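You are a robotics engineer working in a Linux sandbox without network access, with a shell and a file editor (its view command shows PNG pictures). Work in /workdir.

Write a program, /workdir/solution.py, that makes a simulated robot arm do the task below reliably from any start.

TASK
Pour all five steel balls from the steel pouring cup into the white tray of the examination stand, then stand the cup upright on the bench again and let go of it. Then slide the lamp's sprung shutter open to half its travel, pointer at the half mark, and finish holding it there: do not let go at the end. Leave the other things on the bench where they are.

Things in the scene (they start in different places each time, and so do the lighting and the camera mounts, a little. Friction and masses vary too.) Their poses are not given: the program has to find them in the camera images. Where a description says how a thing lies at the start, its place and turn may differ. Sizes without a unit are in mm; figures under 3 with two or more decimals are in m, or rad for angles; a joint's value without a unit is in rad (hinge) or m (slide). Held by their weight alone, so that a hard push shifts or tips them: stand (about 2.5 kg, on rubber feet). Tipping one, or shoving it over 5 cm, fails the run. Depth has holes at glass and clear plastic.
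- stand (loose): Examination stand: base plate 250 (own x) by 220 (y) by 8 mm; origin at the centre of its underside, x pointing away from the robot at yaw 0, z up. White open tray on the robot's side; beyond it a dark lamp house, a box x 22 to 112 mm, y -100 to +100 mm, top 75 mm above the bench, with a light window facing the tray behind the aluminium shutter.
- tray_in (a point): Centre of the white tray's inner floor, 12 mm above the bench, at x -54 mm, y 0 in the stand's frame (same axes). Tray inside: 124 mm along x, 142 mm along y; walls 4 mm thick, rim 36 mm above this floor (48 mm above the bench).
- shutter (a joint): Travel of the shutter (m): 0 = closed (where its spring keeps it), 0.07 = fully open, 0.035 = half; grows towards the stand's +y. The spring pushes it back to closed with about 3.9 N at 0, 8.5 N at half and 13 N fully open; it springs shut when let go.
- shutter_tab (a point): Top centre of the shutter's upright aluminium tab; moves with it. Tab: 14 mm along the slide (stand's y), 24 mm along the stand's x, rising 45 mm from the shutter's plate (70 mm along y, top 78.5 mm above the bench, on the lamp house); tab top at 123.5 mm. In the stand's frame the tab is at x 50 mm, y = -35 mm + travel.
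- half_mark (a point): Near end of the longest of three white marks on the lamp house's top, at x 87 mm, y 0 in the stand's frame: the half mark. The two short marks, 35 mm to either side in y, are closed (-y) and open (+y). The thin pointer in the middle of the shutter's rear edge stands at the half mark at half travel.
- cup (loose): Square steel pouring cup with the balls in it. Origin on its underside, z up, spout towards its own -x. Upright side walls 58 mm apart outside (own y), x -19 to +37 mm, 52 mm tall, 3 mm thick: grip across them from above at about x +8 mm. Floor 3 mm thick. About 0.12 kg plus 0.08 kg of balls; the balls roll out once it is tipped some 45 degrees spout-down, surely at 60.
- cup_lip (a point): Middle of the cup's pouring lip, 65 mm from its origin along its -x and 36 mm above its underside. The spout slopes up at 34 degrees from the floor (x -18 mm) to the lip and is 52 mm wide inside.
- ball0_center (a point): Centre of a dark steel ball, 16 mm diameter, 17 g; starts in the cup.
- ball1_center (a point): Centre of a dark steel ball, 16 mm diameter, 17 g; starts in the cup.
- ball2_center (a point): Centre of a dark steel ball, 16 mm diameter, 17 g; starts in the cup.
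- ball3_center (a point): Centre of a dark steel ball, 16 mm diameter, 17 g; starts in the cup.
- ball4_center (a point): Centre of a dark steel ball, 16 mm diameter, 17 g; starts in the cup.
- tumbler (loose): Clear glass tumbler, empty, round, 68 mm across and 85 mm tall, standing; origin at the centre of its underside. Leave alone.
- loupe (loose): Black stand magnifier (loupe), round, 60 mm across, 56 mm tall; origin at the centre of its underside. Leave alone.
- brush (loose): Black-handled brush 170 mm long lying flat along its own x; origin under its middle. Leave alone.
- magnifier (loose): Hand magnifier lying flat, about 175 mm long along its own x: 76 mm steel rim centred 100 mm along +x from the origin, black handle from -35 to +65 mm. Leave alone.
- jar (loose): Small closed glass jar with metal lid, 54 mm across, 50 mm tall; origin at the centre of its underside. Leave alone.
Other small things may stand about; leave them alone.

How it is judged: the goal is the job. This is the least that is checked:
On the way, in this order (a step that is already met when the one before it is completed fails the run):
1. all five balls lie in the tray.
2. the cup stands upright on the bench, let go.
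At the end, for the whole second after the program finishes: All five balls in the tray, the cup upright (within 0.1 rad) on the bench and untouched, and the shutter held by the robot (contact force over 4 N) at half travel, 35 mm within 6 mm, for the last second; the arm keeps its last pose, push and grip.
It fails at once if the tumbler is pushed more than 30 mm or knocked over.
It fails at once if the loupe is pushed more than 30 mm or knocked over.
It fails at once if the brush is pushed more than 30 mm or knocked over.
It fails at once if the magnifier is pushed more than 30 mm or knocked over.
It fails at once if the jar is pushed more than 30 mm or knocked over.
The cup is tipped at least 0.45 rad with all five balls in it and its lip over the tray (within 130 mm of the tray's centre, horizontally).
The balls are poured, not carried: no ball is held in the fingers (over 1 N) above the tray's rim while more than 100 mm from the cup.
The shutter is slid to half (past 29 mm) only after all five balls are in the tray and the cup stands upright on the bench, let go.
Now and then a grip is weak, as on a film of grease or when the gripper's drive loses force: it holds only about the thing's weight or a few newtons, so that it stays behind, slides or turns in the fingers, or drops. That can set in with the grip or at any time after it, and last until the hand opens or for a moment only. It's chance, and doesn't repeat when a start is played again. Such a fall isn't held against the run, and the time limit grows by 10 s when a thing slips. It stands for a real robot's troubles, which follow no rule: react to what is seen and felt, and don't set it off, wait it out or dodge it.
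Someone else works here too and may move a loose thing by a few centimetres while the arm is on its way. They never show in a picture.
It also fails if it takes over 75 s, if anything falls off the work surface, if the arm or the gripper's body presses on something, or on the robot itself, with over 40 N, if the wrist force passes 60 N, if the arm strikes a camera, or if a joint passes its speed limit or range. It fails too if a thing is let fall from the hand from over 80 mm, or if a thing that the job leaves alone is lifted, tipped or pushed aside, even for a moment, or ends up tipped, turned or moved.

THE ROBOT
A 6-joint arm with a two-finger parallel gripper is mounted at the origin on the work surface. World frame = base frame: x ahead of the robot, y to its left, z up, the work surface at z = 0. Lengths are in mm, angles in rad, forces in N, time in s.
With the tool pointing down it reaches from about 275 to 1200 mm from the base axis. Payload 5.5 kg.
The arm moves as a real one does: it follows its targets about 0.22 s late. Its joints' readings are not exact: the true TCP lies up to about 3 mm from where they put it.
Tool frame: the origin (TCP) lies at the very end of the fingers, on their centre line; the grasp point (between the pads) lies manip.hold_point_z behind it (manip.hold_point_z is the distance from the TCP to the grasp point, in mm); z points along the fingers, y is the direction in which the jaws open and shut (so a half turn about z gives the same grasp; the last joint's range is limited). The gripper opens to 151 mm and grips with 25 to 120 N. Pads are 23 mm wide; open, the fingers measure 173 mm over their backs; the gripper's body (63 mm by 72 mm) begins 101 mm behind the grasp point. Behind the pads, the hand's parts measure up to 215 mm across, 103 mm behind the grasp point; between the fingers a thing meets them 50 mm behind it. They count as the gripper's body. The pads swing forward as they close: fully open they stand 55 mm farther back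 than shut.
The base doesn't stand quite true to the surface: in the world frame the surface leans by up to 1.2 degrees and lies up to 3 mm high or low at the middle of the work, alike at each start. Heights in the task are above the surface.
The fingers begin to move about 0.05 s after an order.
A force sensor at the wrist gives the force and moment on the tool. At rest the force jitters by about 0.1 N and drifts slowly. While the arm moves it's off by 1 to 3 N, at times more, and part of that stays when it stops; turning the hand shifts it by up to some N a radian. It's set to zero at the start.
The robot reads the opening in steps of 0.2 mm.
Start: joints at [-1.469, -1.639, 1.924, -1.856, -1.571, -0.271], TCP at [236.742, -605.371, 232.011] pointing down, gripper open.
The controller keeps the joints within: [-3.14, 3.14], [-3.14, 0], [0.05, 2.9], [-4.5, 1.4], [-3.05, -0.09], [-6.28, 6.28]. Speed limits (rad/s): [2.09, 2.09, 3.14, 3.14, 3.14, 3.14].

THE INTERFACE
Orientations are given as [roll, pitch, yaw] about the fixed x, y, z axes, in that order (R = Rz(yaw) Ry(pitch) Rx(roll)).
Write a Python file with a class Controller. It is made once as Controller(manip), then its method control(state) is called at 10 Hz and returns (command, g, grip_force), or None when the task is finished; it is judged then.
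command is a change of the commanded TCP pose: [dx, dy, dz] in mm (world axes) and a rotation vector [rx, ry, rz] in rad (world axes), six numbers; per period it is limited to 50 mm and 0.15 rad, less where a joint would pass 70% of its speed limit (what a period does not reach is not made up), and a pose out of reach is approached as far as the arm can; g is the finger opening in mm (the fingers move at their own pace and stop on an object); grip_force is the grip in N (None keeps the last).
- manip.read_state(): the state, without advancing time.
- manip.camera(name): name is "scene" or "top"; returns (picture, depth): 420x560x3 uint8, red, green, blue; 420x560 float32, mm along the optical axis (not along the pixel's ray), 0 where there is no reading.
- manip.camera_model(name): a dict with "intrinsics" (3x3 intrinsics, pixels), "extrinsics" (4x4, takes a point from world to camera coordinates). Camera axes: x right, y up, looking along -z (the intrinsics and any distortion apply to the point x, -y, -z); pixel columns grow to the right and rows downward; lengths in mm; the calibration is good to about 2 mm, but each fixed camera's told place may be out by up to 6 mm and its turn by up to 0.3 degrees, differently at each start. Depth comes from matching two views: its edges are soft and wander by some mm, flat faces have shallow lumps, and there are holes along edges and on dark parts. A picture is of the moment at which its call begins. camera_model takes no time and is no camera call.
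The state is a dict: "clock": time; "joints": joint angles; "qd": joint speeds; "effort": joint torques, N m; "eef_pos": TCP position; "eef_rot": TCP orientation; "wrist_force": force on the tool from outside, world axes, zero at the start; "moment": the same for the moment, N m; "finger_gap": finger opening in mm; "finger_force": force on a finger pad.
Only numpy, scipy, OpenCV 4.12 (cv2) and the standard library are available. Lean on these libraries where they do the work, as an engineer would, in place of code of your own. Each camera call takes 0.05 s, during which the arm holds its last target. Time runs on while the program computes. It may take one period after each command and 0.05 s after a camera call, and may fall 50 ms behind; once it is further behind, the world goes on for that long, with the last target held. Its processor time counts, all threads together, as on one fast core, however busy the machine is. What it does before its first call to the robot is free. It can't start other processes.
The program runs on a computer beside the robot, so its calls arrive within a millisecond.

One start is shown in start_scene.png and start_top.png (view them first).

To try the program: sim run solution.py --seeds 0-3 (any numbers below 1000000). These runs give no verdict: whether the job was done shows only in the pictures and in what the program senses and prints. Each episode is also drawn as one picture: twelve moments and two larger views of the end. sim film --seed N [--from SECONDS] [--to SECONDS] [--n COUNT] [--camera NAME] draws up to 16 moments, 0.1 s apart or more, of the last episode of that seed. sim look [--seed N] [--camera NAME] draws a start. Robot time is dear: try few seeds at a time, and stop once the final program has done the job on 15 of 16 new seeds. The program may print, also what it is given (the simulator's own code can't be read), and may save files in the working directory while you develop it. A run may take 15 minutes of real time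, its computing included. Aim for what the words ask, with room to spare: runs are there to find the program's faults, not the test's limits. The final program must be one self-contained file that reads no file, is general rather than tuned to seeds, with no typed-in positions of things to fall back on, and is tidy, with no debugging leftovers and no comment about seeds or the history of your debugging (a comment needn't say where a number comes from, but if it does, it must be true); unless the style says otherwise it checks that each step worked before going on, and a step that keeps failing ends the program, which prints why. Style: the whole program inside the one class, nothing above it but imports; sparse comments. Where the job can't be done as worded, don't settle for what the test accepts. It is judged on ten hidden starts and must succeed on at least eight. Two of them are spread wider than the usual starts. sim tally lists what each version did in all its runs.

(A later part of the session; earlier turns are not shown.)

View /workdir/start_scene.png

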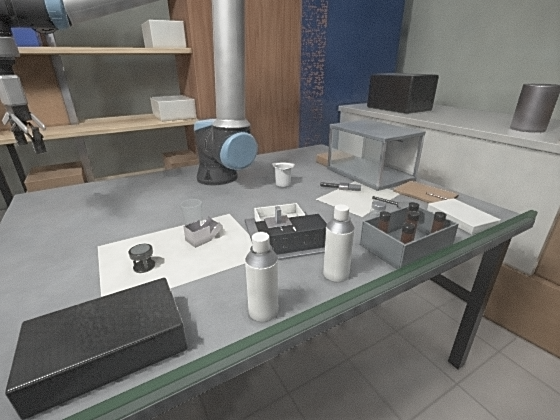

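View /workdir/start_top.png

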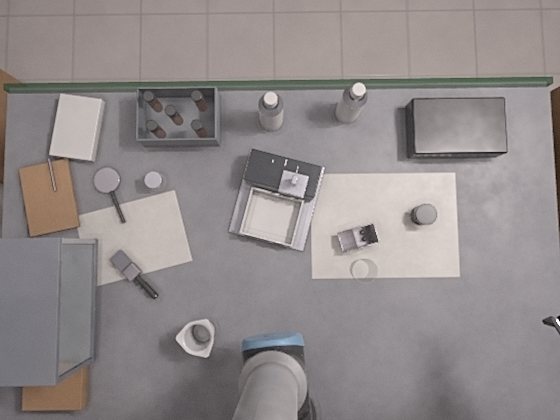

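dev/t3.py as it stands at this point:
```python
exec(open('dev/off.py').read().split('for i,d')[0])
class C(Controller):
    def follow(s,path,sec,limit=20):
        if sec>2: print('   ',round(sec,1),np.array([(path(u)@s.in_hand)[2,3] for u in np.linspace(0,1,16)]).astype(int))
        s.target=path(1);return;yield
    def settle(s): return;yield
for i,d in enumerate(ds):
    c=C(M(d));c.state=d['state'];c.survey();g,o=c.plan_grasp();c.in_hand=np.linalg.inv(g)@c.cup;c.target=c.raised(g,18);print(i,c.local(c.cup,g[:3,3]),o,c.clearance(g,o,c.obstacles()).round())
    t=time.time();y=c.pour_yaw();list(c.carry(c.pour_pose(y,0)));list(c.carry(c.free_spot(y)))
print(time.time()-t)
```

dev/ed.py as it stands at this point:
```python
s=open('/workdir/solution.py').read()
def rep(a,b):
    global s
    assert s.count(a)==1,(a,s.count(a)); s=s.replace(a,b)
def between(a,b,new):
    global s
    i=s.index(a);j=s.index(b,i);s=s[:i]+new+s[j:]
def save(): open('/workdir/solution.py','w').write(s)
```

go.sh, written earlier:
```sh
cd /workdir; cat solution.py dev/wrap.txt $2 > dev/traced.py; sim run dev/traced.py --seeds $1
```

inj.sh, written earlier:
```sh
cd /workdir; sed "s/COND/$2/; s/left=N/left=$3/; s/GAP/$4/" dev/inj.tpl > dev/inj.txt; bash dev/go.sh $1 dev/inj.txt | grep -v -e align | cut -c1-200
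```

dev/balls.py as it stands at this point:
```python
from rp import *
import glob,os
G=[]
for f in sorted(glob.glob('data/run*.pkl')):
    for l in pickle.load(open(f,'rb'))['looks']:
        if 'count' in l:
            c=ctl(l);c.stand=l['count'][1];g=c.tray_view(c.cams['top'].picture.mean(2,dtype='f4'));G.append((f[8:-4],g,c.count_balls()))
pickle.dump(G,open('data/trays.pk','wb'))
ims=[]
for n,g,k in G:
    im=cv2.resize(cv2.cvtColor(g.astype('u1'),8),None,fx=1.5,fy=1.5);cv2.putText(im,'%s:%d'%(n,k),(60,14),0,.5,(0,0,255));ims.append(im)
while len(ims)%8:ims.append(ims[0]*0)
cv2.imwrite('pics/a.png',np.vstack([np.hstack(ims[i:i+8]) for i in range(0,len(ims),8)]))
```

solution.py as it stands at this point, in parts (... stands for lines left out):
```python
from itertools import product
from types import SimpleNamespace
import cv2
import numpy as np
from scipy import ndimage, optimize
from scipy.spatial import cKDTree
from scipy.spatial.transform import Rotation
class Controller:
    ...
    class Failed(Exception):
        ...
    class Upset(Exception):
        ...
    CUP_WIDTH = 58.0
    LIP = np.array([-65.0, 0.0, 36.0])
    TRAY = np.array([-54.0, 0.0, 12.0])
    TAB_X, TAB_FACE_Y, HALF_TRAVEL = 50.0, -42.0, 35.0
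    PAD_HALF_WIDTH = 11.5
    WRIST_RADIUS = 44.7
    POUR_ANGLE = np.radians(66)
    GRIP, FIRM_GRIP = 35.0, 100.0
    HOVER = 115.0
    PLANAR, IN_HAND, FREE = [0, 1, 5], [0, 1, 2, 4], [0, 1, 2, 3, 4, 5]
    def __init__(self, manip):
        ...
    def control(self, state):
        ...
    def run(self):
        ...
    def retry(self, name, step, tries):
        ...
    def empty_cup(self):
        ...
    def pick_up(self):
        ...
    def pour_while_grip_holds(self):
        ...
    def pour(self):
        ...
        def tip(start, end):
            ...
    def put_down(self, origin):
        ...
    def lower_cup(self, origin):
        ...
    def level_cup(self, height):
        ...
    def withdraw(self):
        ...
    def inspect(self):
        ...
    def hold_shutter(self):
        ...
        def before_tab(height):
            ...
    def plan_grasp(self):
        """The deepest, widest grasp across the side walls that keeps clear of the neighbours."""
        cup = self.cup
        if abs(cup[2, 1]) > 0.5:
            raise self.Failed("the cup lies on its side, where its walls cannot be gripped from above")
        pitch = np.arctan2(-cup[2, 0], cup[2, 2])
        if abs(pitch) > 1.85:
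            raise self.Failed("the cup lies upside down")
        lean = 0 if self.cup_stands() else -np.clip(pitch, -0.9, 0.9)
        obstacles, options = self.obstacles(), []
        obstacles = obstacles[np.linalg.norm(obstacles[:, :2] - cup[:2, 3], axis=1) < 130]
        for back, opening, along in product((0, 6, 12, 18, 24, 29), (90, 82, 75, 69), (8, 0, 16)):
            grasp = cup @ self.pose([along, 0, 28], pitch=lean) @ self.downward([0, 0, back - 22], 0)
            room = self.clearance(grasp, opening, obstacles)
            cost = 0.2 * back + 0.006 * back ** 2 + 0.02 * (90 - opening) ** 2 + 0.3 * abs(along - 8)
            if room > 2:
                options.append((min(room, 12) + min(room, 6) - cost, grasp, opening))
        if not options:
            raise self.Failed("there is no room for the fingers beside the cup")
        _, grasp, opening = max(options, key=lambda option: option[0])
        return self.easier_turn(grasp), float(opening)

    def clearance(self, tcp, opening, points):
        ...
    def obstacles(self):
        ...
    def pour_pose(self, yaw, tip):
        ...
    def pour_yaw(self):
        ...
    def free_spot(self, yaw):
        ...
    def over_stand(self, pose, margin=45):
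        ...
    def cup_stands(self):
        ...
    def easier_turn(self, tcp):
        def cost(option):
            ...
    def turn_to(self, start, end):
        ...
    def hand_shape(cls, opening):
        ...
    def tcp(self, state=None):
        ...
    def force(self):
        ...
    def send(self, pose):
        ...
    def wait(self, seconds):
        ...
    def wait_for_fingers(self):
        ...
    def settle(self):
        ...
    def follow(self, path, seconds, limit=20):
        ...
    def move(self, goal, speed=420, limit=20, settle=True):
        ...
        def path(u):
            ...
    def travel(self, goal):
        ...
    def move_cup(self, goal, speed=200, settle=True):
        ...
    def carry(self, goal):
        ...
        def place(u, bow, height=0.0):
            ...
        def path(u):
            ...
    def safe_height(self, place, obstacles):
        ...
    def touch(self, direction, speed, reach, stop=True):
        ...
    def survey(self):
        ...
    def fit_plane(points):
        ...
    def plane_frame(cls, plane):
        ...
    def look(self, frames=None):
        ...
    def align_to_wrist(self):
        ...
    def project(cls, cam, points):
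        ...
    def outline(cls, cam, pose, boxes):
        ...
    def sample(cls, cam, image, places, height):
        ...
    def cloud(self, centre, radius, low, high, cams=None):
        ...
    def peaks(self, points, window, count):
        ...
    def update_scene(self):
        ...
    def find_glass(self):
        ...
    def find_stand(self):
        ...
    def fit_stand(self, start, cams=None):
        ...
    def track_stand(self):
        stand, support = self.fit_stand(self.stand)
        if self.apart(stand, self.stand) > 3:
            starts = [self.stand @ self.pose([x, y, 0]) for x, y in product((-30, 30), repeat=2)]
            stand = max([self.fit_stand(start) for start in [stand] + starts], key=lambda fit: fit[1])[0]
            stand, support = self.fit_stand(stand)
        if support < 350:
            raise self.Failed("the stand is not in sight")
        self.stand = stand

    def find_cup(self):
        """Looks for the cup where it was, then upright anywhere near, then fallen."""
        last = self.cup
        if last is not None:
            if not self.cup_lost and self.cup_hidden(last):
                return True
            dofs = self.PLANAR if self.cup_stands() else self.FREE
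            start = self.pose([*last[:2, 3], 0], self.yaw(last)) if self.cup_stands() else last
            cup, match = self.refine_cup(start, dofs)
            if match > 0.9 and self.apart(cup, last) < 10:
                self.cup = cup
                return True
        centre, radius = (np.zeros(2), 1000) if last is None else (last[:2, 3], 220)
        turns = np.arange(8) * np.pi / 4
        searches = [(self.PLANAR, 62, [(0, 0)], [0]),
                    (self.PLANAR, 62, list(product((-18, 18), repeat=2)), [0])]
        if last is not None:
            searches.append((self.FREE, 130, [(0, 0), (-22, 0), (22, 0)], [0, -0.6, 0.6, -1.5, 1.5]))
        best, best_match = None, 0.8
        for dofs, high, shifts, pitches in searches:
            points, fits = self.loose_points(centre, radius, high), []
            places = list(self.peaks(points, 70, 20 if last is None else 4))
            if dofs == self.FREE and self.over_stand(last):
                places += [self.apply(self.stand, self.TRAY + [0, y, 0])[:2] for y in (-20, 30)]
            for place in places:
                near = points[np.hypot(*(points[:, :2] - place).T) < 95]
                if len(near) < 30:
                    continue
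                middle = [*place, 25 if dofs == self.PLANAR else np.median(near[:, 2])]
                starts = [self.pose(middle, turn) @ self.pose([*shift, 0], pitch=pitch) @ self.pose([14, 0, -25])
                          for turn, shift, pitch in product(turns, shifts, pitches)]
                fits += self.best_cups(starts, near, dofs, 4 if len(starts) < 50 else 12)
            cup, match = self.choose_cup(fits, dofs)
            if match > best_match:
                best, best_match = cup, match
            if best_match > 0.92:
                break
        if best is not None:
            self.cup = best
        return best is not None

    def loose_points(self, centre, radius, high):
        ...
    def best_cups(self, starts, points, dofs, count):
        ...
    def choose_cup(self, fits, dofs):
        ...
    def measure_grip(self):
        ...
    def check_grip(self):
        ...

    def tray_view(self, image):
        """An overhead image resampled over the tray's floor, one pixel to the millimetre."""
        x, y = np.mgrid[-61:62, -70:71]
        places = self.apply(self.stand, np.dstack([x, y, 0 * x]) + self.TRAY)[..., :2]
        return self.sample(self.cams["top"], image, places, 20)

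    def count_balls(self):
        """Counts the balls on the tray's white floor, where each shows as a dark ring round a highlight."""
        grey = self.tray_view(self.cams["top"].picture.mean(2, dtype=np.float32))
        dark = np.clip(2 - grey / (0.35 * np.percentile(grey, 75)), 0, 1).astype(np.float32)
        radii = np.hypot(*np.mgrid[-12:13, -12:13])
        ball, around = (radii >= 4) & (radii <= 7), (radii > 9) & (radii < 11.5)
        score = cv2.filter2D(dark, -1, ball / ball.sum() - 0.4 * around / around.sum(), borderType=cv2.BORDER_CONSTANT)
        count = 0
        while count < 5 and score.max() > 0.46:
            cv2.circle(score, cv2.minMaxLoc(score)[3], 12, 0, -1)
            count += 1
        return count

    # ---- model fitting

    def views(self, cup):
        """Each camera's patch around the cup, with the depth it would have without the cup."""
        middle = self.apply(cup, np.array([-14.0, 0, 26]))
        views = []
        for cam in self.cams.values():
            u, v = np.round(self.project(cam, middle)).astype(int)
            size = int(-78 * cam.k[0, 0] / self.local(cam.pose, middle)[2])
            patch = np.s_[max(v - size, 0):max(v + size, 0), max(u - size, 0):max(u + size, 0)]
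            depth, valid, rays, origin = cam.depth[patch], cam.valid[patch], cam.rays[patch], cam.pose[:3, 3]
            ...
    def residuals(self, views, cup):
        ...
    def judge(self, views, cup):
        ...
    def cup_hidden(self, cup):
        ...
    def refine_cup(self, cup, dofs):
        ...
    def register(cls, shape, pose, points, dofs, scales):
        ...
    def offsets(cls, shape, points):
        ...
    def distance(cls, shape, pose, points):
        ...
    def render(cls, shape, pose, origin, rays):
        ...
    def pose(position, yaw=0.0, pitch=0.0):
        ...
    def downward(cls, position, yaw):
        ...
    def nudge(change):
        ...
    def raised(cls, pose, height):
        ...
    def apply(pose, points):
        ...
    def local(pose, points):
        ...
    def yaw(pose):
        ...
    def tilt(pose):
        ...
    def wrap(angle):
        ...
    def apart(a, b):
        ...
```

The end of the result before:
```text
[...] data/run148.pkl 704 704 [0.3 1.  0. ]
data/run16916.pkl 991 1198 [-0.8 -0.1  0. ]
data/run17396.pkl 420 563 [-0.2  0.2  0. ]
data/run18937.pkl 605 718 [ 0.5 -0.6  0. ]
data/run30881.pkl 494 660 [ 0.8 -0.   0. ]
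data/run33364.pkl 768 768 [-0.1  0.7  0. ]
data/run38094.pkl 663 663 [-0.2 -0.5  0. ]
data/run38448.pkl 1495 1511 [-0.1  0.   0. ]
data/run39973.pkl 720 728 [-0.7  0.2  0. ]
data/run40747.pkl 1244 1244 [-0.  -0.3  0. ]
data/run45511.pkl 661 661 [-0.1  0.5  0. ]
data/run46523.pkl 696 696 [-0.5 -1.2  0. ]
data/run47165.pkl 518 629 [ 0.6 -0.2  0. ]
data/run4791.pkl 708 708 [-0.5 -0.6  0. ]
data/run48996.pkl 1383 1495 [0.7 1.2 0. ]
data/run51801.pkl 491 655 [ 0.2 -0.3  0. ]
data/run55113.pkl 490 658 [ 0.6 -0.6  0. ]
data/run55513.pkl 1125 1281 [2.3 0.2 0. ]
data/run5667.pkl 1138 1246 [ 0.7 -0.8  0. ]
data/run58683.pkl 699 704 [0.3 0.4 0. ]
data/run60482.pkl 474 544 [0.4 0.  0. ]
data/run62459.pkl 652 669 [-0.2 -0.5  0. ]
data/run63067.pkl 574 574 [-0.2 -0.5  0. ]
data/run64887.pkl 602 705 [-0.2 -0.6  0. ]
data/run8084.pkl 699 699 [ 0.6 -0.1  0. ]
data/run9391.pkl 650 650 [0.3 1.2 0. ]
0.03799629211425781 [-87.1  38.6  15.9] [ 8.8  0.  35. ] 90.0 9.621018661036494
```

```bash
cd /workdir; sed -i 's/min(room, 12) + min(room, 6)/min(room, 10) + min(room, 6)/; s/support < 350/support < 200/; s/0.2 \* back + 0.006/0.15 * back + 0.01/' solution.py; OMP_NUM_THREADS=1 python3 dev/t3.py | grep -v '^ '; bash dev/inj.sh 27 "d<25+65" 4 62; rm data/run*; bash dev/go.sh 30-35 > o1.txt; grep -v -e align -e drawn -e ' grip  ' -e True o1.txt | cut -c1-200
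```

```text
0 [ 8. -0.  6.] 90.0 16.0
1 [ 0.  0. 12.] 90.0 10.0
2 [8. 0. 6.] 90.0 16.0
3 [8. 0. 6.] 90.0 24.0
4 [ 8. -0.  6.] 90.0 100.0
5 [ 8. -0.  6.] 90.0 33.0
6 [8. 0. 6.] 90.0 21.0
7 [8. 0. 6.] 90.0 13.0
8 [ 8. -0.  6.] 90.0 100.0
9 [ 8.  0. 30.] 90.0 10.0
10 [ 8. -0.  6.] 90.0 27.0
11 [8. 0. 6.] 90.0 100.0
0.07997560501098633
seed 27: ran (14.68 s, 0.68 s of it while the program computed)
  peaks (forces smoothed over 0.04 s; joint_speed as a share of its limit): {'wrist_N': 8.41, 'joint_speed': 0.43}; upsets: ['stand was moved 32 mm at 2.4 s']
  printed:
    run 781
    0.5 True cup [ 432.3 -119.5    0. ] 93 tilt 0 m 0.99 d False glass [ 526. -372.] stand [487.2  82.4]
    3.2 True cup [ 430.6 -123.     0. ] 95 tilt 0 m 0.99 d 2.6 glass [ 526. -376.] stand [460.1  95.9]
    4.4 True cup [ 431.2 -123.2    0. ] 93 tilt 0 m 0.99 d 1.4 glass [ 526. -376.] stand [460.2  96.8]
    6.3 grasped [8. 0. 6.] 90.0 78 57.6 37.13726171301859 [ 0.5 -0.1  4.8]
    7.2 grip  [ 0.   1.6 -0.1] pitch 0.3 m 1.00 z 17 ff 37
    8.8 INJECT [381.3  31.1  68.2] 0
    8.9 s: the cup is felt to shift in the fingers; putting the cup down
    9.4 s, pouring and standing the cup down: the cup fell from the fingers
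    13.2 True cup [380.3 109.    0. ] -95 tilt 0 m 0.93 d 198.8 glass [ 526. -376.] stand [460.5  95.4]
    13.2 balls 5
    Stopped: there is no room for the fingers beside the cup
seed 27 drawn, picture: /workdir/pics/film_49_27.png
1 run
seed 30: ran (34.25 s, 0.65 s of it while the program computed)
  peaks (forces smoothed over 0.04 s; joint_speed as a share of its limit): {'wrist_N': 9.85, 'joint_speed': 0.29}
  printed:
    run 57106
    5.8 grasped [ 8. -0.  6.] 90.0 42 57.408 38.63250732421875 [-0.4  0.2  4.2]
    23.0 touch 4.4 [-1.9  1.1 10.2]
    24.7 balls 5
    30.6 touch 12.7 [ 0.1 -4.5 -0.7]
    32.9 held [-0.3 -8.9 -1.6]
    Done: five balls in the tray, cup standing, shutter held at half travel.
seed 31: ran (36.41 s, 0.81 s of it while the program computed)
  peaks (forces smoothed over 0.04 s; joint_speed as a share of its limit): {'wrist_N': 11.4, 'joint_speed': 0.3}; upsets: ['stand was moved 18 mm at 9.1 s']
  printed:
    run 56845
    5.8 grasped [8. 0. 6.] 90.0 39 57.408 38.94252419471741 [-0.   0.2  3.2]
    25.2 touch 4.0 [-2.5  1.1 11.7]
    26.9 balls 5
    32.7 touch 12.7 [-0.6 -4.9 -0.6]
    35.0 held [ 0.4 -9.  -2.2]
    Done: five balls in the tray, cup standing, shutter held at half travel.
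seed 32: ran (44.87 s, 0.77 s of it while the program computed)
  peaks (forces smoothed over 0.04 s; joint_speed as a share of its limit): {'wrist_N': 11.53, 'joint_speed': 0.35}
  printed:
    run 32418
    6.3 grasped [8. 0. 6.] 90.0 18 57.408 38.771270513534546 [-0.3 -0.   4.1]
    6.5 s: the cup is felt to shift in the fingers; putting the cup down
    9.4 touch 5.6 [-1.   0.4  4.5]
    11.1 balls 1
    11.0 s, pouring and standing the cup down: 1 of 5 balls seen in the tray
    15.1 grasped [8. 0. 6.] 90.0 16 57.408 38.68724763393402 [-0.2  0.   3.9]
    33.9 touch 6.1 [-0.6  0.7  4.5]
    35.6 balls 5
    41.1 touch 9.9 [-0.3 -4.2  0.1]
    43.5 held [-5.9 -8.5  4.6]
    Done: five balls in the tray, cup standing, shutter held at half travel.
seed 33: ran (38.76 s, 0.66 s of it while the program computed)
  peaks (forces smoothed over 0.04 s; joint_speed as a share of its limit): {'wrist_N': 9.1, 'joint_speed': 0.46}; upsets: ['stand was moved 18 mm at 9.5 s']
  printed:
    run 18463
    5.6 grasped [ 8. -0.  6.] 90.0 100 57.408 39.05227303504944 [-0.1  0.4  2.8]
    26.8 touch 6.0 [-0.5  1.5  9.6]
    28.5 balls 5
    35.1 touch 13.5 [-1.  -4.1  0.5]
    37.4 held [-1.2 -8.7  1.3]
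    Done: five balls in the tray, cup standing, shutter held at half travel.
seed 34: ran (35.23 s, 0.62 s of it while the program computed)
  peaks (forces smoothed over 0.04 s; joint_speed as a share of its limit): {'wrist_N': 9.86, 'joint_speed': 0.51}
  printed:
    run 49035
    6.5 grasped [8. 0. 6.] 90.0 27 57.408 38.638924956321716 [-0.2  0.3  3.6]
    23.9 touch 4.8 [-1.8  1.5 10.1]
    25.6 balls 5
    31.4 touch 13.4 [ 0.1 -4.4 -1.1]
    33.8 held [ 0.2 -8.6 -2.4]
    Done: five balls in the tray, cup standing, shutter held at half travel.
seed 35: stopped at 75.00 s: out of time (75.0 s, 0.97 s of it while the program computed)
  peaks (forces smoothed over 0.04 s; joint_speed as a share of its limit): {'wrist_N': 10.94, 'joint_speed': 0.44}; upsets: ['stand was moved 22 mm at 8.7 s']
  printed:
    run 20436
    6.0 grasped [ 8. -0.  6.] 90.0 100 57.408 37.89043664932251 [0.  0.  3.5]
    26.0 touch 6.8 [-1.3  1.2  9.1]
    27.7 balls 4
    27.6 s, pouring and standing the cup down: 4 of 5 balls seen in the tray
    32.0 grasped [8. 0. 6.] 90.0 100 57.408 38.133230209350586 [ 0.2 -0.   2.9]
    48.9 touch 4.8 [-1.7  1.8 11.3]
    50.5 balls 4
    50.5 s, pouring and standing the cup down: 4 of 5 balls seen in the tray
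    54.7 grasped [8. 0. 6.] 90.0 100 57.408 38.15203607082367 [0.3 0.1 3.3]
    71.7 touch 6.1 [-0.9  1.1  7. ]
    73.4 balls 4
    73.3 s, pouring and standing the cup down: 4 of 5 balls seen in the tray
6 run
```

```bash
cd /workdir; python3 dev/balls.py; python3 - <<'E'
import pickle,cv2,numpy as np
G=pickle.load(open('data/trays.pk','rb'));ims=[]
for n,g,k in G:
    im=cv2.resize(cv2.cvtColor(g.astype('u1'),8),None,fx=2.5,fy=2.5);cv2.putText(im,'%s:%d'%(n,k),(160,14),0,.5,(0,0,255));ims.append(im)
while len(ims)%5:ims.append(ims[0]*0)
cv2.imwrite('pics/a.png',np.vstack([np.hstack(ims[i:i+5]) for i in range(0,len(ims),5)]))
E
grep -A30 'seed 35:' o1.txt | cut -c1-150; sim film --seed 35 --from 12.5 --to 18 --n 16 --camera top
```

View /workdir/pics/a.png

```text
seed 35: stopped at 75.00 s: out of time (75.0 s, 0.97 s of it while the program computed)
  peaks (forces smoothed over 0.04 s; joint_speed as a share of its limit): {'wrist_N': 10.94, 'joint_speed': 0.44}; upsets: ['stand was moved 22 mm a
  printed:
    run 20436
    0.6 True cup [ 369.8 -348.4    0. ] -178 tilt 0 m 1.00 d False glass [ 614. -232.] stand [453.  165.4]
    2.9 align [ 4.8 -1.1]
    2.9 True cup [ 373.6 -350.1    0. ] -176 tilt 0 m 1.00 d 2.5 glass [ 618. -232.] stand [457.7 164.6]
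    4.2 True cup [ 374.  -349.4    0. ] -176 tilt 0 m 1.00 d 0.9 glass [ 618. -232.] stand [457.8 164.8]
    6.0 grasped [ 8. -0.  6.] 90.0 100 57.408 37.89043664932251 [0.  0.  3.5]
    6.8 grip  [0.6 2.6 1.1] pitch -1.4 m 0.99 z 17 ff 37
    10.8 grip  [-3.2 -3.6  1.8] pitch 0.6 m 0.99 z 68 ff 37
    12.5 grip  [-2.1 -2.5  1.6] pitch -2.2 m 0.98 z 82 ff 37
    17.1 grip  [ 2.4 -0.3 -0. ] pitch 1.4 m 0.98 z 91 ff 37
    19.7 grip  [ 0.7 -4.8  2.3] pitch -4.6 m 0.97 z 68 ff 37
    22.4 grip  [-0.5 -1.  -2.2] pitch 1.5 m 0.97 z 35 ff 37
    23.3 grip  [-0.6  0.3 -2.4] pitch 1.8 m 1.00 z 14 ff 37
    26.0 touch 6.8 [-1.3  1.2  9.1]
    27.7 True cup [ 413.5 -161.8    0. ] 102 tilt 0 m 0.98 d 2.9 glass [ 618. -232.] stand [461.3 142.6]
    27.7 balls 4
    27.6 s, pouring and standing the cup down: 4 of 5 balls seen in the tray
    28.9 align [ 0.6 -0.8]
    28.9 True cup [ 414.5 -163.5    0. ] 104 tilt 0 m 0.99 d 2.2 glass [ 618. -232.] stand [461.9 142.7]
    30.1 True cup [ 413.8 -163.2    0. ] 104 tilt 0 m 1.00 d 0.8 glass [ 618. -232.] stand [461.4 141.2]
    32.0 grasped [8. 0. 6.] 90.0 100 57.408 38.133230209350586 [ 0.2 -0.   2.9]
    33.0 grip  [-2.1 -1.2 -2.3] pitch 2.7 m 0.99 z 17 ff 38
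    36.0 grip  [-0.5 -3.1  2. ] pitch -4.2 m 1.00 z 68 ff 38
    40.5 grip  [ 2.7 -2.2  0.7] pitch -0.1 m 0.98 z 91 ff 38
    43.0 grip  [-2.3 -2.1  0.9] pitch -2.2 m 1.00 z 68 ff 38
    45.6 grip  [-3.  -2.3 -1.2] pitch 3.2 m 0.98 z 35 ff 38
    46.5 grip  [ 0.5 -2.1 -0.8] pitch -0.2 m 0.96 z 14 ff 38
    48.9 touch 4.8 [-1.7  1.8 11.3]
picture: /workdir/pics/part_4_35.png
```

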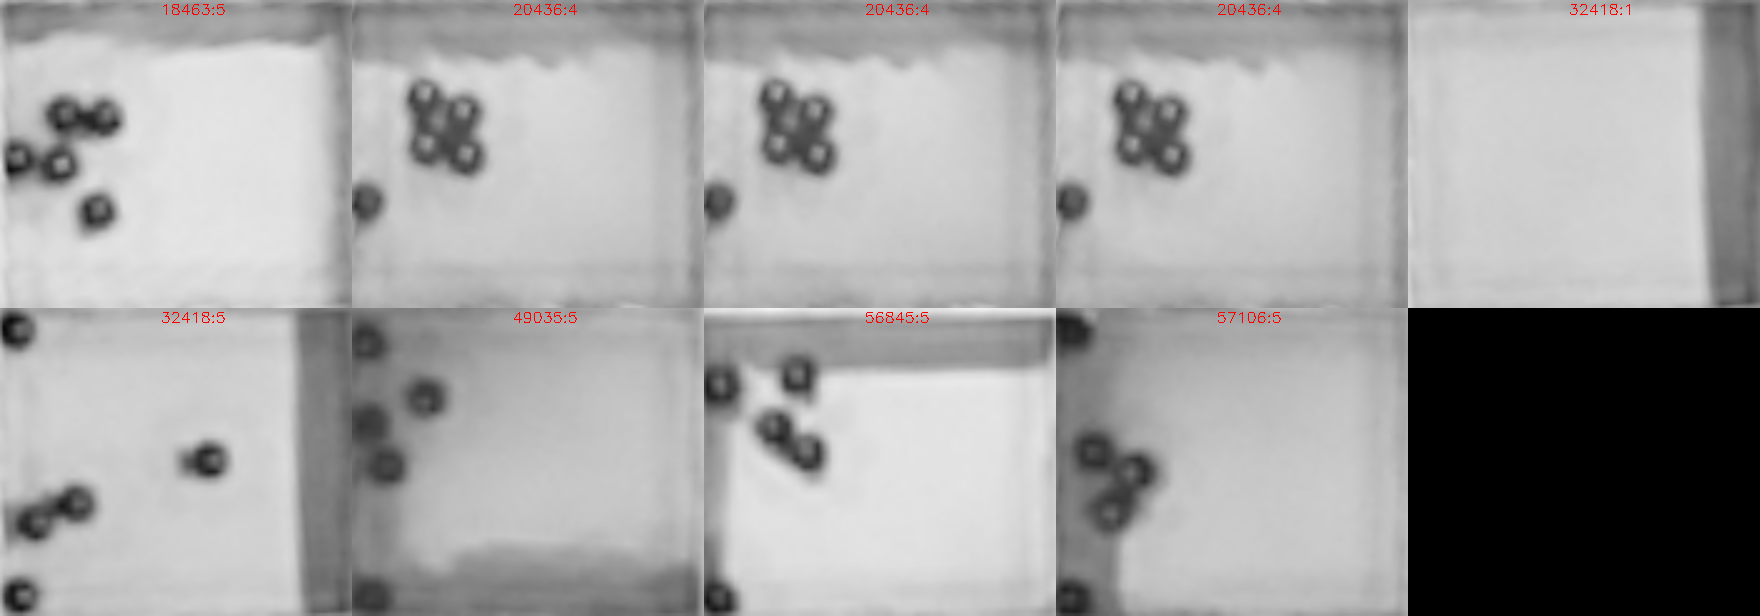

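```bash
cd /workdir; cat > dev/e.py <<'E'
from ed import *
between("    def count_balls(self):","    # ---- model fitting",'''    def count_balls(self):
        """The number of ball-sized discs that it takes to cover the dark spots on the tray's floor."""
        grey = self.tray_view(self.cams["top"].picture.mean(2, dtype=np.float32))
        # The walls' shadows run the length of a row or a column, which the balls do not.
        floor = np.minimum(np.percentile(grey, 75, axis=0), np.percentile(grey, 75, axis=1)[:, None])
        labels, _ = ndimage.label((grey < 0.62 * floor) & (grey < 0.52 * np.percentile(grey, 75)))
        sizes = np.bincount(labels.ravel())
        count = 0
        for spot in np.flatnonzero(sizes[1:] > 35) + 1:
            pixels = np.argwhere(labels == spot).astype(np.float32)
            for discs in range(1, 6):
                _, owner, centres = cv2.kmeans(pixels, discs, None, (cv2.TERM_CRITERIA_MAX_ITER, 20, 0), 4,
                                               cv2.KMEANS_PP_CENTERS)
                if np.percentile(np.linalg.norm(pixels - centres[owner.ravel()], axis=1), 92) < 10.5:
                    break
            count += discs
        return count

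''')
rep('''            cup, match = self.choose_cup(fits, dofs)
''','''            if dofs == self.PLANAR:
                fits = [fit for fit in fits if not self.over_stand(fit[0], 0)]
            cup, match = self.choose_cup(fits, dofs)
''')
save()
E
python3 dev/e.py; cp data/trays.pk data/trays0.pk; cat > dev/cb.py <<'E'
import pickle,cv2,numpy as np,glob
from scipy import ndimage
G=sum((pickle.load(open(f,'rb')) for f in sorted(glob.glob('data/trays?.pk'))),[]);ims=[]
for n,grey,k in G:
    floor=np.minimum(np.percentile(grey,75,axis=0),np.percentile(grey,75,axis=1)[:,None])
    labels,_=ndimage.label((grey<.62*floor)&(grey<.52*np.percentile(grey,75)));sizes=np.bincount(labels.ravel());o=[];cnt=0
    for s in range(1,len(sizes)):
        if sizes[s]<=35:o.append(int(sizes[s]));continue
        p=np.argwhere(labels==s).astype('f4');r=[]
        for d in range(1,6):
            _,ow,c=cv2.kmeans(p,d,None,(1,20,0),4,cv2.KMEANS_PP_CENTERS);r.append(round(float(np.percentile(np.linalg.norm(p-c[ow.ravel()],axis=1),92)),1))
            if r[-1]<10.5:break
        cnt+=d;o.append((int(sizes[s]),r[-2:]))
    print(n,cnt,o)
    im=cv2.cvtColor(grey.astype('u1'),8);im[labels>0,2]=200;im=cv2.resize(im,None,fx=1.5,fy=1.5);cv2.putText(im,'%s:%d'%(n,cnt),(90,14),0,.5,(0,0,255));ims.append(im)
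while len(ims)%8:ims.append(ims[0]*0)
cv2.imwrite('pics/a.png',np.vstack([np.hstack(ims[i:i+8]) for i in range(0,len(ims),8)]))
E
python3 dev/cb.py
```

View /workdir/pics/a.png

```text
18463 5 [1, (653, [12.3, 7.4]), (130, [6.2])]
20436 5 [(482, [10.8, 7.5]), 1, (117, [6.0])]
20436 5 [(484, [11.0, 7.4]), 1, (117, [5.9])]
20436 5 [(494, [10.9, 7.4]), 2, (117, [6.0])]
32418 0 []
32418 5 [(156, [7.0]), (144, [6.9]), (347, [14.5, 7.6]), (141, [6.5])]
49035 5 [(138, [6.5]), (163, [6.9]), (151, [6.8]), (153, [6.7]), (157, [6.9])]
56845 5 [(158, [7.0]), (208, [8.4]), (317, [13.2, 7.1]), (162, [7.4])]
57106 5 [(171, [7.4]), (596, [13.9, 8.0]), (180, [7.6])]
```

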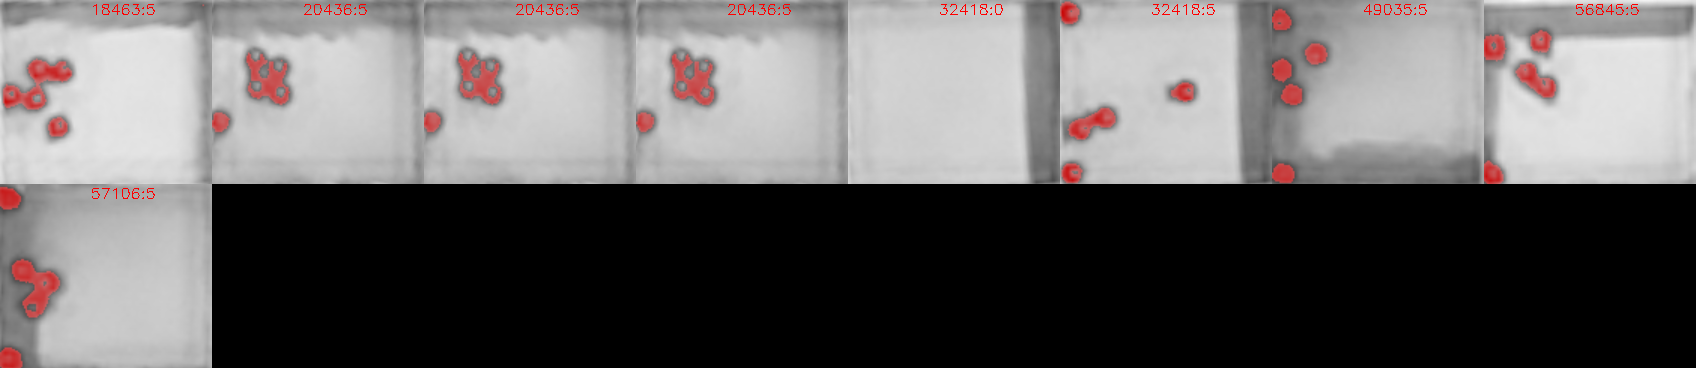

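```bash
cd /workdir; sed -i 's/0.62 \* floor/0.67 * floor/; s/0.52 \* np.perc/0.57 * np.perc/; s/92) < 10.5/92) < 9.3/; s/np.percentile(grey, 75, axis/np.percentile(grey, 85, axis/g' solution.py; sed -i 's/\.62\*/.67*/; s/\.52\*/.57*/; s/<10.5/<9.3/; s/75,axis/85,axis/g' dev/cb.py; python3 dev/cb.py; sed -n 1,470p solution.py; awk 'length>120' solution.py; wc -l solution.py
```

```bash
cd /workdir; sleep 2; bash dev/inj.sh 27 "d<25+65" 4 62
```

```text
18463 5 [1, 2, 13, 1, (756, [12.1, 7.9]), (157, [6.8])]
20436 5 [(595, [11.1, 7.6]), (136, [6.4])]
20436 5 [(601, [11.2, 7.6]), (132, [6.4])]
20436 5 [(595, [11.2, 7.6]), (134, [6.3])]
32418 0 [3, 3]
32418 5 [(172, [7.3]), (165, [7.4]), (389, [15.4, 8.1]), (163, [7.0]), 3]
49035 5 [(175, [7.3]), (204, [7.7]), (409, [14.9, 7.9]), (193, [7.6])]
56845 5 [(182, [7.4]), (244, [8.8]), (361, [13.6, 7.4]), (180, [8.2])]
57106 5 [(192, [8.0]), (700, [14.1, 8.6]), (193, [7.9])]
from itertools import product
from types import SimpleNamespace

import cv2
import numpy as np
from scipy import ndimage, optimize
from scipy.spatial import cKDTree
from scipy.spatial.transform import Rotation


class Controller:
    """Pours the balls into the tray, stands the cup down and holds the shutter half open.

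    Poses are 4x4 matrices in the bench frame (z = 0 on the work surface), in mm.
    Shapes are lists of (frame, boxes), each box being (x0, x1, y0, y1, z0, z1).
    The steps are generators that yield one command per control period.
    """

    class Failed(Exception):
        """The job cannot go on."""

    class Upset(Exception):
        """A step went wrong and may be tried again."""

    CUP_WIDTH = 58.0
    LIP = np.array([-65.0, 0.0, 36.0])
    TRAY = np.array([-54.0, 0.0, 12.0])
    TAB_X, TAB_FACE_Y, HALF_TRAVEL = 50.0, -42.0, 35.0
    PAD_HALF_WIDTH = 11.5
    WRIST_RADIUS = 44.7
    POUR_ANGLE = np.radians(66)
    GRIP, FIRM_GRIP = 35.0, 100.0
    HOVER = 115.0
    PLANAR, IN_HAND, FREE = [0, 1, 5], [0, 1, 2, 4], [0, 1, 2, 3, 4, 5]

    def __init__(self, manip):
        self.manip = manip
        self.cup_shape = [
            (np.eye(4), [(-19, 37, 26, 29, 0, 52), (-19, 37, -29, -26, 0, 52), (34, 37, -29, 29, 0, 52),
                         (-19, 37, -29, 29, 0, 3), (6, 34, -22, 22, 0, 10)]),
            (self.pose([-18, 0, 3], pitch=np.radians(34.5)),
             [(-57, 0, -29, 29, -3, 0), (-57, 0, 26, 29, 0, 20), (-57, 0, -29, -26, 0, 20)])]
        self.stand_shape = [(np.eye(4), [
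            (-125, 125, -110, 110, 7, 8), (-120, 12, -75, 75, 11, 12),
            (-120, -116, -75, 75, 8, 48), (8, 12, -75, 75, 8, 48),
            (-120, 12, -75, -71, 8, 48), (-120, 12, 71, 75, 8, 48),
            (22, 112, -100, 100, 74, 75), (22, 23, -100, 100, 8, 75), (111, 112, -100, 100, 8, 75),
            (22, 112, -100, -99, 8, 75), (22, 112, 99, 100, 8, 75),
            (16, 84, -70, 0, 75, 78.5), (38, 62, -42, -28, 78, 123.5)])]
        self.grid = np.stack(np.mgrid[150:950:4.0, -760:760:4.0], -1)
        self.bench = np.eye(4)
        self.cams = {}
        self.things = np.empty((0, 3))
        self.stand = self.cup = self.glass = self.in_hand = self.pad_force = None
        self.state = self.target = None
        self.opening, self.grip = 90.0, self.GRIP
        self.balls, self.seen_height, self.cup_lost = 0, 0.0, False
        self.job = self.run()

    def control(self, state):
        self.state = state
        try:
            return next(self.job), self.opening, self.grip
        except StopIteration:
            return None
        except self.Failed as reason:
            print(f"Stopped: {reason}")
            return None

    # ---- the job

    def run(self):
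        self.survey()
        yield from self.retry("pouring and standing the cup down", self.empty_cup, 5)
        yield from self.retry("opening the shutter", self.hold_shutter, 3)
        print("Done: five balls in the tray, cup standing, shutter held at half travel.")

    def retry(self, name, step, tries):
        for _ in range(tries):
            try:
                yield from step()
                return
            except self.Upset as reason:
                print(f"{self.state['clock']:.1f} s, {name}: {reason}")
                yield from self.withdraw()
        raise self.Failed(f"{name} went wrong {tries} times")

    def empty_cup(self):
        if self.cup_lost:
            yield from self.inspect()
        if self.balls < 5 or not self.cup_stands():
            to_pour = self.cup_stands()
            yield from self.pick_up()
            origin, self.cup_lost = self.cup, True
            if to_pour:
                yield from self.pour_while_grip_holds()
            yield from self.put_down(origin)
            yield from self.inspect()
        if not self.cup_stands():
            raise self.Upset("the cup does not stand upright on the bench")
        if self.balls < 5:
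            raise self.Upset(f"{self.balls} of 5 balls seen in the tray")

    def pick_up(self):
        for _ in range(5):
            grasp, self.opening = self.plan_grasp()
            planned_for = self.cup
            hover = self.raised(grasp, max(self.HOVER - grasp[2, 3], 90))
            yield from self.travel(hover)
            self.look()
            self.align_to_wrist()
            if not self.update_scene():
                self.cup_lost = True
                raise self.Upset("the cup is not in sight")
            if self.apart(planned_for, self.cup) > 15:
                continue
            grasp, self.opening = self.plan_grasp()
            planned_for = self.cup
            yield from self.move(self.raised(grasp, 48), 200)
            self.look()
            self.update_scene()
            if self.apart(planned_for, self.cup) < 6 and self.clearance(grasp, self.opening, self.obstacles()) > 1:
                break
            yield from self.move(self.raised(self.target, hover[2, 3] - self.target[2, 3]))
        else:
            raise self.Upset("the cup does not keep its place")
        yield from self.move(grasp, 70, limit=10)
        self.opening, self.grip = self.CUP_WIDTH - 16, self.GRIP
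        yield from self.wait_for_fingers()
        if abs(self.state["finger_gap"] - self.CUP_WIDTH) > 4:
            raise self.Upset(f"the fingers closed to {self.state['finger_gap']:.0f} mm, not on the cup's sides")
        # Closing centres the cup between the pads and squares it to them.
        in_hand = np.linalg.inv(self.tcp()) @ self.cup
        axis = np.array([0, np.sign(in_hand[1, 1]), 0])
        in_hand[:3, :3] = Rotation.align_vectors(axis, in_hand[:3, 1])[0].as_matrix() @ in_hand[:3, :3]
        in_hand[1, 3] = 0
        self.in_hand = in_hand
        self.cup = self.tcp() @ in_hand

    def pour_while_grip_holds(self):
        self.pad_force = max(self.state["finger_force"], 0.7 * self.GRIP)
        try:
            yield from self.pour()
        except self.Upset as reason:
            if self.in_hand is None:
                raise
            print(f"{self.state['clock']:.1f} s: {reason}; putting the cup down")
            self.grip = self.FIRM_GRIP
        finally:
            self.pad_force = None

    def pour(self):
        yield from self.move(self.raised(self.target, 18), 120)
        self.check_grip()
        yaw, seen_at = self.pour_yaw(), self.stand
        yield from self.carry(self.pour_pose(yaw, 0))
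        self.check_grip()
        if self.apart(seen_at, self.stand) > 8:
            yaw = self.pour_yaw()
            yield from self.carry(self.pour_pose(yaw, 0))
            self.check_grip()
        yield from self.move_cup(self.pour_pose(yaw, 0), settle=False)

        def tip(start, end):
            return lambda u: self.pour_pose(yaw, start + u * (end - start)) @ np.linalg.inv(self.in_hand)

        yield from self.follow(tip(0, 0.5), 1.1)
        # From here the balls are rolling, and the tray is the safest place for them.
        self.pad_force = None
        yield from self.follow(tip(0.5, self.POUR_ANGLE), 2.2)
        yield from self.wait(0.9)
        self.check_grip()
        yield from self.follow(tip(self.POUR_ANGLE, 0), 2.0)

    def put_down(self, origin):
        for _ in range(3):
            try:
                yield from self.lower_cup(origin)
            except self.Upset as reason:
                if self.in_hand is None:
                    raise
                print(f"{self.state['clock']:.1f} s, putting the cup down: {reason}")
            else:
                yield from self.withdraw()
                return
        raise self.Failed("the cup could not be put down")

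    def lower_cup(self, origin):
        """Stands the cup where it is if there is room, else on a free spot."""
        yield from self.settle()
        self.measure_grip()
        spot = self.pose([*self.cup[:2, 3], 0], self.yaw(self.cup))
        moved = np.linalg.norm(spot[:2, 3] - origin[:2, 3]) > 15
        far = self.over_stand(spot, 0) or (moved and self.safe_height(spot, self.obstacles()) > 35)
        yield from self.level_cup(125 if far else 55)
        if far:
            spot = self.free_spot(self.yaw(self.cup))
            yield from self.carry(spot)
            self.measure_grip()
        for _ in range(3):
            if self.cup[2, 3] < 20 and self.tilt(self.cup) < 0.07:
                break
            yield from self.move_cup(self.raised(spot, 14), 150)
            self.measure_grip()
        height = min(self.cup[2, 3], self.seen_height)
        if height > 4.5:
            yield from self.move(self.raised(self.target, 4 - height), 30, limit=6)
        if height > 2 and (yield from self.touch(np.array([0, 0, -1.0]), 4.0, 12)) is None:
            print("The bench was not felt under the cup.")

    def level_cup(self, height):
        """Turns a leaning cup upright: about its back edge if the spout is down, so that no ball rolls out."""
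        if self.tilt(self.cup) < 0.15:
            return
        if self.cup[2, 0] > 0:
            pivot, rise = np.array([37.0, 0, 0]), 10
        else:
            pivot, rise = np.array([8.0, 0, 30]), 0
            yield from self.move(self.raised(self.target, max(0, height - self.apply(self.cup, pivot)[2])), 150)
        level = self.pose(self.apply(self.target @ self.in_hand, pivot), self.yaw(self.cup)) @ self.pose(-pivot)
        yield from self.move_cup(self.raised(level, rise), 150)
        self.measure_grip()

    def withdraw(self):
        """Lets go of whatever is held and rises with the hand upright."""
        if self.opening > 0:
            self.opening = max(self.opening, 70.0)
        if self.in_hand is not None:
            self.cup = self.tcp() @ self.in_hand
        self.in_hand = None
        yield from self.wait_for_fingers()
        height = 150 if self.over_stand(self.target) else self.HOVER
        up = self.raised(self.target, max(0, height - self.target[2, 3]))
        yield from self.move(up, 250, limit=None)
        if up[2, 2] > -0.98:
            yield from self.move(self.downward(up[:3, 3] + [0, 0, 30], self.yaw(up)))

    def inspect(self):
        """Finds the cup and counts the balls, moving the arm out of the way if need be."""
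        self.look()
        hidden = self.tray_view(self.cams["top"].robot.astype(np.float32)).mean() > 0.01
        if hidden or not self.update_scene():
            lowest = min(self.cup[1, 3], self.stand[1, 3], self.cams["top"].pose[1, 3])
            aside = [max(self.target[0, 3], 380), max(lowest - 270, -620), 200]
            yield from self.travel(self.downward(aside, self.yaw(self.target)))
            self.look()
            if not self.update_scene():
                raise self.Failed("the cup was not found in a pose in which it can be gripped")
        self.balls, self.cup_lost = self.count_balls(), False

    def hold_shutter(self):
        """Pushes the tab with the edge of the shut fingers, measuring the travel from first touch."""
        gap = 12.0
        self.opening = 0.0

        def before_tab(height):
            place = self.stand @ [self.TAB_X, self.TAB_FACE_Y - self.PAD_HALF_WIDTH - gap, height, 1]
            return self.easier_turn(self.downward(place[:3], self.yaw(self.stand) + np.pi / 2))

        for _ in range(4):
            seen_at = self.stand
            yield from self.travel(before_tab(150))
            self.look()
            self.align_to_wrist()
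            self.track_stand()
            if self.apart(seen_at, self.stand) < 10:
                break
        yield from self.move(before_tab(96), 90, limit=10)
        yield from self.wait(0.2)
        slide, unloaded, start = self.stand[:3, 1], self.force(), self.tcp()[:3, 3]
        contact = yield from self.touch(slide, 7.0, gap + 12, stop=False)
        if contact is None or (contact - start) @ slide < 2:
            raise self.Upset("the tab was not felt where it was seen")
        goal = self.target.copy()
        goal[:3, 3] = contact + self.HALF_TRAVEL * slide
        try:
            yield from self.move(goal, 30, limit=16)
            yield from self.wait(0.4)
            push = (unloaded - self.force()) @ slide
            if not 5.5 < push < 13:
                raise self.Upset(f"the shutter pushes back with {push:.1f} N, not about 8.5")
            seen_at = self.stand
            self.look()
            self.track_stand()
            if abs((self.stand[:3, 3] - seen_at[:3, 3]) @ slide) > 4:
                raise self.Upset("the stand moved")
        except self.Upset:
            goal[:3, 3] = start
            yield from self.move(goal, 60, limit=None)
            raise

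    # ---- planning

    def plan_grasp(self):
        """The deepest, widest grasp across the side walls that keeps clear of the neighbours."""
        cup = self.cup
        if abs(cup[2, 1]) > 0.5:
            raise self.Failed("the cup lies on its side, where its walls cannot be gripped from above")
        pitch = np.arctan2(-cup[2, 0], cup[2, 2])
        if abs(pitch) > 1.85:
            raise self.Failed("the cup lies upside down")
        lean = 0 if self.cup_stands() else -np.clip(pitch, -0.9, 0.9)
        obstacles, options = self.obstacles(), []
        obstacles = obstacles[np.linalg.norm(obstacles[:, :2] - cup[:2, 3], axis=1) < 130]
        for back, opening, along in product((0, 6, 12, 18, 24, 29), (90, 82, 75, 69), (8, 0, 16)):
            grasp = cup @ self.pose([along, 0, 28], pitch=lean) @ self.downward([0, 0, back - 22], 0)
            room = self.clearance(grasp, opening, obstacles)
            cost = 0.15 * back + 0.01 * back ** 2 + 0.02 * (90 - opening) ** 2 + 0.3 * abs(along - 8)
            if room > 2:
                options.append((min(room, 10) + min(room, 6) - cost, grasp, opening))
        if not options:
            raise self.Failed("there is no room for the fingers beside the cup")
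        _, grasp, opening = max(options, key=lambda option: option[0])
        return self.easier_turn(grasp), float(opening)

    def clearance(self, tcp, opening, points):
        """Least distance from the points to the hand as it closes on the cup."""
        points = points[np.linalg.norm(points[:, :2] - tcp[:2, 3], axis=1) < 160]
        sweep = [part for gap in np.linspace(opening, self.CUP_WIDTH, 3) for part in self.hand_shape(gap)]
        return self.distance(sweep, tcp, points).min(initial=100)

    def obstacles(self):
        """Points on the tops of everything but the cup."""
        points = [self.things]
        for x0, x1, y0, y1, _, top in self.stand_shape[0][1]:
            face = list(product(np.r_[x0:x1:8, x1], np.r_[y0:y1:8, y1], [top]))
            points.append(self.apply(self.stand, np.array(face)))
        angles = np.linspace(0, 2 * np.pi, 48)
        for radius, top in ((34, 85), (31, 55), (10, 85)):
            points.append(np.c_[radius * np.cos(angles), radius * np.sin(angles), np.full(48, top)] + [*self.glass, 0])
        return np.vstack(points)

    def pour_pose(self, yaw, tip):
        """The cup tipped with its lip near the tray's middle and its heel clear of the rim."""
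        height = max(60 - (47 * np.sin(tip) - 36 * np.cos(tip)), 46) + 8 * max(0, 1 - 2 * tip)
        lip = self.apply(self.stand, self.TRAY) + 5 * np.array([np.cos(yaw), np.sin(yaw), 0])
        return self.pose([*lip[:2], height], yaw, -tip) @ self.pose(-self.LIP)

    def pour_yaw(self):
        """Pours along the tray, in a direction that leaves the leaning wrist room."""
        obstacles = cKDTree(self.obstacles())
        options = []
        for side, skew in product((1, -1), (0, 0.2, -0.2)):
            yaw = self.yaw(self.stand) + side * np.pi / 2 + skew
            hands = [self.pour_pose(yaw, tip) @ np.linalg.inv(self.in_hand)
                     for tip in np.linspace(0, self.POUR_ANGLE, 6)]
            wrists = np.array([self.apply(hand, np.array([0, 0, -400.0])) for hand in hands])
            axis = self.apply(hands[-1], np.outer(np.arange(280, 440, 20), [0, 0, -1.0]))
            room = min(np.hypot(*wrists[:, :2].T).min() - 300, obstacles.query(axis)[0].min() - 80)
            options.append((min(room, 15) + 10 * side - 20 * abs(skew), yaw))
        return max(options)[1]

    def free_spot(self, yaw):
        """A pose for the cup on empty bench, near the tray but off the overhead camera's view of it."""
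        cells = self.grid[::3, ::3].reshape(-1, 2)
        tray = self.apply(self.stand, self.TRAY)[:2]
        reach = np.linalg.norm(cells, axis=1)
        aside = cells[:, 1] < min(tray[1] - 220, self.cams["top"].pose[1, 3] - 170)
        cells = cells[(reach > 400) & (reach < 800) & aside & self.open_bench[::3, ::3].ravel()]
        if not len(cells):
            raise self.Failed("no free place for the cup")
        room = cKDTree(self.obstacles()[:, :2]).query(cells)[0]
        best = np.argmax(np.minimum(room, 135) - 0.15 * np.linalg.norm(cells - tray, axis=1))
        return self.pose([*cells[best], 0], yaw) @ self.pose([10, 0, 0])

    def over_stand(self, pose, margin=45):
        x, y, _ = self.local(self.stand, pose[:3, 3])
        return abs(x) < 125 + margin and abs(y) < 110 + margin

    def cup_stands(self):
        return self.tilt(self.cup) < 0.08 and abs(self.cup[2, 3]) < 5 and not self.over_stand(self.cup, 0)

    def easier_turn(self, tcp):
        def cost(option):
            turn = self.wrap(self.yaw(option) - self.yaw(self.target))
            return abs(turn) + 0.4 * abs(self.state["joints"][5] - turn)

        return min((tcp, tcp @ self.pose([0, 0, 0], np.pi)), key=cost)

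    def turn_to(self, start, end):
        """The turn about the vertical, taken the long way round if the last joint needs it."""
        turn = self.wrap(end - start)
        joint = self.state["joints"][5] - turn
        return turn + 2 * np.pi * np.sign(joint) if abs(joint) > 5.0 and abs(turn) > 0.6 else turn

    @classmethod
    def hand_shape(cls, opening):
        half = opening / 2
        tip = np.sqrt(80 ** 2 - min(half, 76) ** 2) - 80
        return [(np.eye(4), [
            (-12, 12, half, half + 11, tip - 60, tip), (-12, 12, -half - 11, -half, tip - 60, tip),
            (-15, 15, -half - 22, half + 22, tip - 60, tip - 46), (-22, 22, -half - 33, half + 33, -160, tip - 55),
            (-36, 36, -40, 40, -300, -120)])]

    # ---- motion

    def tcp(self, state=None):
        state = state or self.state
        pose = np.eye(4)
        pose[:3, :3] = Rotation.from_euler("xyz", state["eef_rot"]).as_matrix()
        pose[:3, 3] = state["eef_pos"]
        return np.linalg.inv(self.bench) @ pose

    def force(self):
        return self.state["wrist_force"] @ self.bench[:3, :3]

    def send(self, pose):
        turn = Rotation.from_matrix(pose[:3, :3] @ self.target[:3, :3].T).as_rotvec()
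        shift = pose[:3, 3] - self.target[:3, 3]
        self.target = pose
        yield np.r_[self.bench[:3, :3] @ shift, self.bench[:3, :3] @ turn]
        if self.in_hand is not None and self.state["finger_gap"] < self.CUP_WIDTH - 7:
            self.cup, self.in_hand = self.tcp() @ self.in_hand, None
            raise self.Upset("the cup fell from the fingers")
        if self.pad_force and abs(self.state["finger_force"] - self.pad_force) > 5:
            raise self.Upset("the cup is felt to shift in the fingers")

    def wait(self, seconds):
        for _ in range(round(seconds * 10)):
            yield from self.send(self.target)

    def wait_for_fingers(self):
        for period in range(20):
            gap = self.state["finger_gap"]
            yield from self.wait(0.1)
            if abs(self.state["finger_gap"] - gap) < 0.5 and (period >= 2 or abs(gap - self.opening) < 1):
                return

    def settle(self):
        for _ in range(15):
            yield from self.wait(0.1)
            if self.apart(self.tcp(), self.target) < 3 and abs(self.state["qd"]).max() < 0.012:
                return
        self.target = self.tcp()
        raise self.Upset("the arm did not reach its target")

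    def follow(self, path, seconds, limit=20):
        """Runs along path(0..1), backing off if the wrist feels more than the limit."""
        unloaded, trail = self.force(), [self.tcp()] * 3
        for u in np.linspace(0, 1, max(2, int(np.ceil(seconds * 10))) + 1)[1:]:
            yield from self.send(path(u * u * (3 - 2 * u)))
            trail.append(self.tcp())
            if limit and np.linalg.norm(self.force() - unloaded) > limit:
                yield from self.send(trail[-2])
                yield from self.send(trail[-3])
                raise self.Upset("the hand met something")

    def move(self, goal, speed=420, limit=20, settle=True):
        start = self.target
        shift = goal[:3, 3] - start[:3, 3]
        turn = Rotation.from_matrix(goal[:3, :3] @ start[:3, :3].T).as_rotvec()

        def path(u):
            pose = self.pose(start[:3, 3] + u * shift)
            pose[:3, :3] = Rotation.from_rotvec(u * turn).as_matrix() @ start[:3, :3]
            return pose

        length = np.linalg.norm(shift)
        seconds = max(1.5 * length / speed, np.sqrt(length / 200), 1.5 * np.linalg.norm(turn) / 1.1)
        yield from self.follow(path, seconds, limit)
        if settle:
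            yield from self.settle()

    def travel(self, goal):
        """Moves the empty hand over the top of whatever stands on the way."""
        obstacles = self.obstacles()
        line = np.linspace(self.target[:2, 3], goal[:2, 3], 30)
        height = obstacles[cKDTree(line).query(obstacles[:, :2])[0] < 90, 2].max(initial=0) + 20
        if self.target[2, 3] < height:
            yield from self.move(self.raised(self.target, height - self.target[2, 3]), settle=False)
            near = seen & ~own & (abs(cam.points[..., 0] - tcp[0, 3]) < 260) & (abs(cam.points[..., 1] - tcp[1, 3]) < 260)
987 solution.py
```

```text
seed 27: ran (59.11 s, 2.21 s of it while the program computed)
  peaks (forces smoothed over 0.04 s; joint_speed as a share of its limit): {'wrist_N': 13.07, 'joint_speed': 0.44}; upsets: ['stand was moved 32 mm at 2.4 s']
  printed:
    run 4127
    0.6 True cup [ 432.3 -119.5    0. ] 93 tilt 0 m 0.99 d False glass [ 526. -372.] stand [487.2  82.4]
    3.2 True cup [ 431.4 -122.6    0. ] 96 tilt 0 m 1.00 d 3.8 glass [ 526. -376.] stand [460.4  96.1]
    4.5 True cup [ 431.6 -122.7    0. ] 94 tilt 0 m 0.98 d 2.0 glass [ 526. -376.] stand [460.2  96.3]
    6.3 grasped [ 8. -0.  6.] 90.0 76 58.176 36.131315960023755 [0.1 0.2 5.3]
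    7.2 grip  [-0.9  2.1  0.3] pitch 0.9 m 0.98 z 17 ff 36
    8.7 INJECT [381.5  30.7  67.6] 0
    8.8 s: the cup is felt to shift in the fingers; putting the cup down
    9.2 s, pouring and standing the cup down: the cup fell from the fingers
    14.3 True cup [383.1 139.3  14.8] 85 tilt 7 m 1.00 d 63.3 glass [ 526. -376.] stand [460.5  95.1]
    14.3 balls 13
    16.5 True cup [381.5 140.3  14.1] 88 tilt 6 m 0.98 d 6.5 glass [ 526. -376.] stand [462.   97.9]
    17.7 True cup [382.2 145.1  14.5] 88 tilt 7 m 0.97 d 5.3 glass [ 526. -376.] stand [461.8  97.4]
    19.6 grasped [ 8.3 -0.  35. ] 90.0 10 57.216 34.82673981576227 [-1.7 -0.9  9.5]
    19.8 grip  [-1.8 -0.1  2.8] pitch -1.9 m 1.00 z 15 ff 35
    22.7 grip  [-5.3 -3.3  0. ] pitch 4.3 m 0.99 z 35 ff 37
    23.6 grip  [-5.  -2.6 -0.6] pitch 5.0 m 1.00 z 14 ff 37
    25.1 touch 2.0 [-0.1 -0.3  1.5]
    26.7 True cup [ 417.7 -143.    -0.8] 85 tilt 1 m 0.99 d 9.2 glass [ 526. -376.] stand [461.8  98.3]
    26.7 balls 2
    26.6 s, pouring and standing the cup down: 2 of 5 balls seen in the tray
    27.9 True cup [ 417.  -144.9    0. ] 84 tilt 0 m 1.00 d 1.5 glass [ 526. -376.] stand [460.5  95.6]
    29.1 True cup [ 417.  -144.9    0. ] 85 tilt 0 m 1.00 d 0.6 glass [ 526. -376.] stand [461.4  96.2]
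    31.1 grasped [ 8. -0.  6.] 90.0 100 57.408 38.53720843791962 [-0.3 -0.   3.1]
    31.9 grip  [-1.1 -1.9  0.7] pitch 0.5 m 0.99 z 17 ff 38
    34.6 grip  [ 1.5 -1.9  0.6] pitch -1.3 m 0.99 z 68 ff 38
    39.1 grip  [0.8 0.3 1.8] pitch 1.4 m 0.97 z 91 ff 38
    41.8 grip  [ 0.7 -1.5  3. ] pitch -1.8 m 0.99 z 68 ff 38
    44.1 grip  [ 0.5 -1.7 -1.3] pitch 0.4 m 1.00 z 35 ff 38
    45.1 grip  [-0.3 -0.9 -1.2] pitch 2.3 m 1.00 z 14 ff 38
    47.9 touch 6.8 [-1.9  1.5 13.2]
    49.5 True cup [ 405.3 -149.9    0. ] 85 tilt 0 m 1.00 d 1.9 glass [ 526. -376.] stand [460.6  95.7]
    49.5 balls 7
    55.3 touch 12.7 [-0.9 -4.3 -0.3]
    57.7 held [ 0.5 -8.6 -1.2]
    Done: five balls in the tray, cup standing, shutter held at half travel.
seed 27 drawn, picture: /workdir/pics/film_56_27.png
1 run
```

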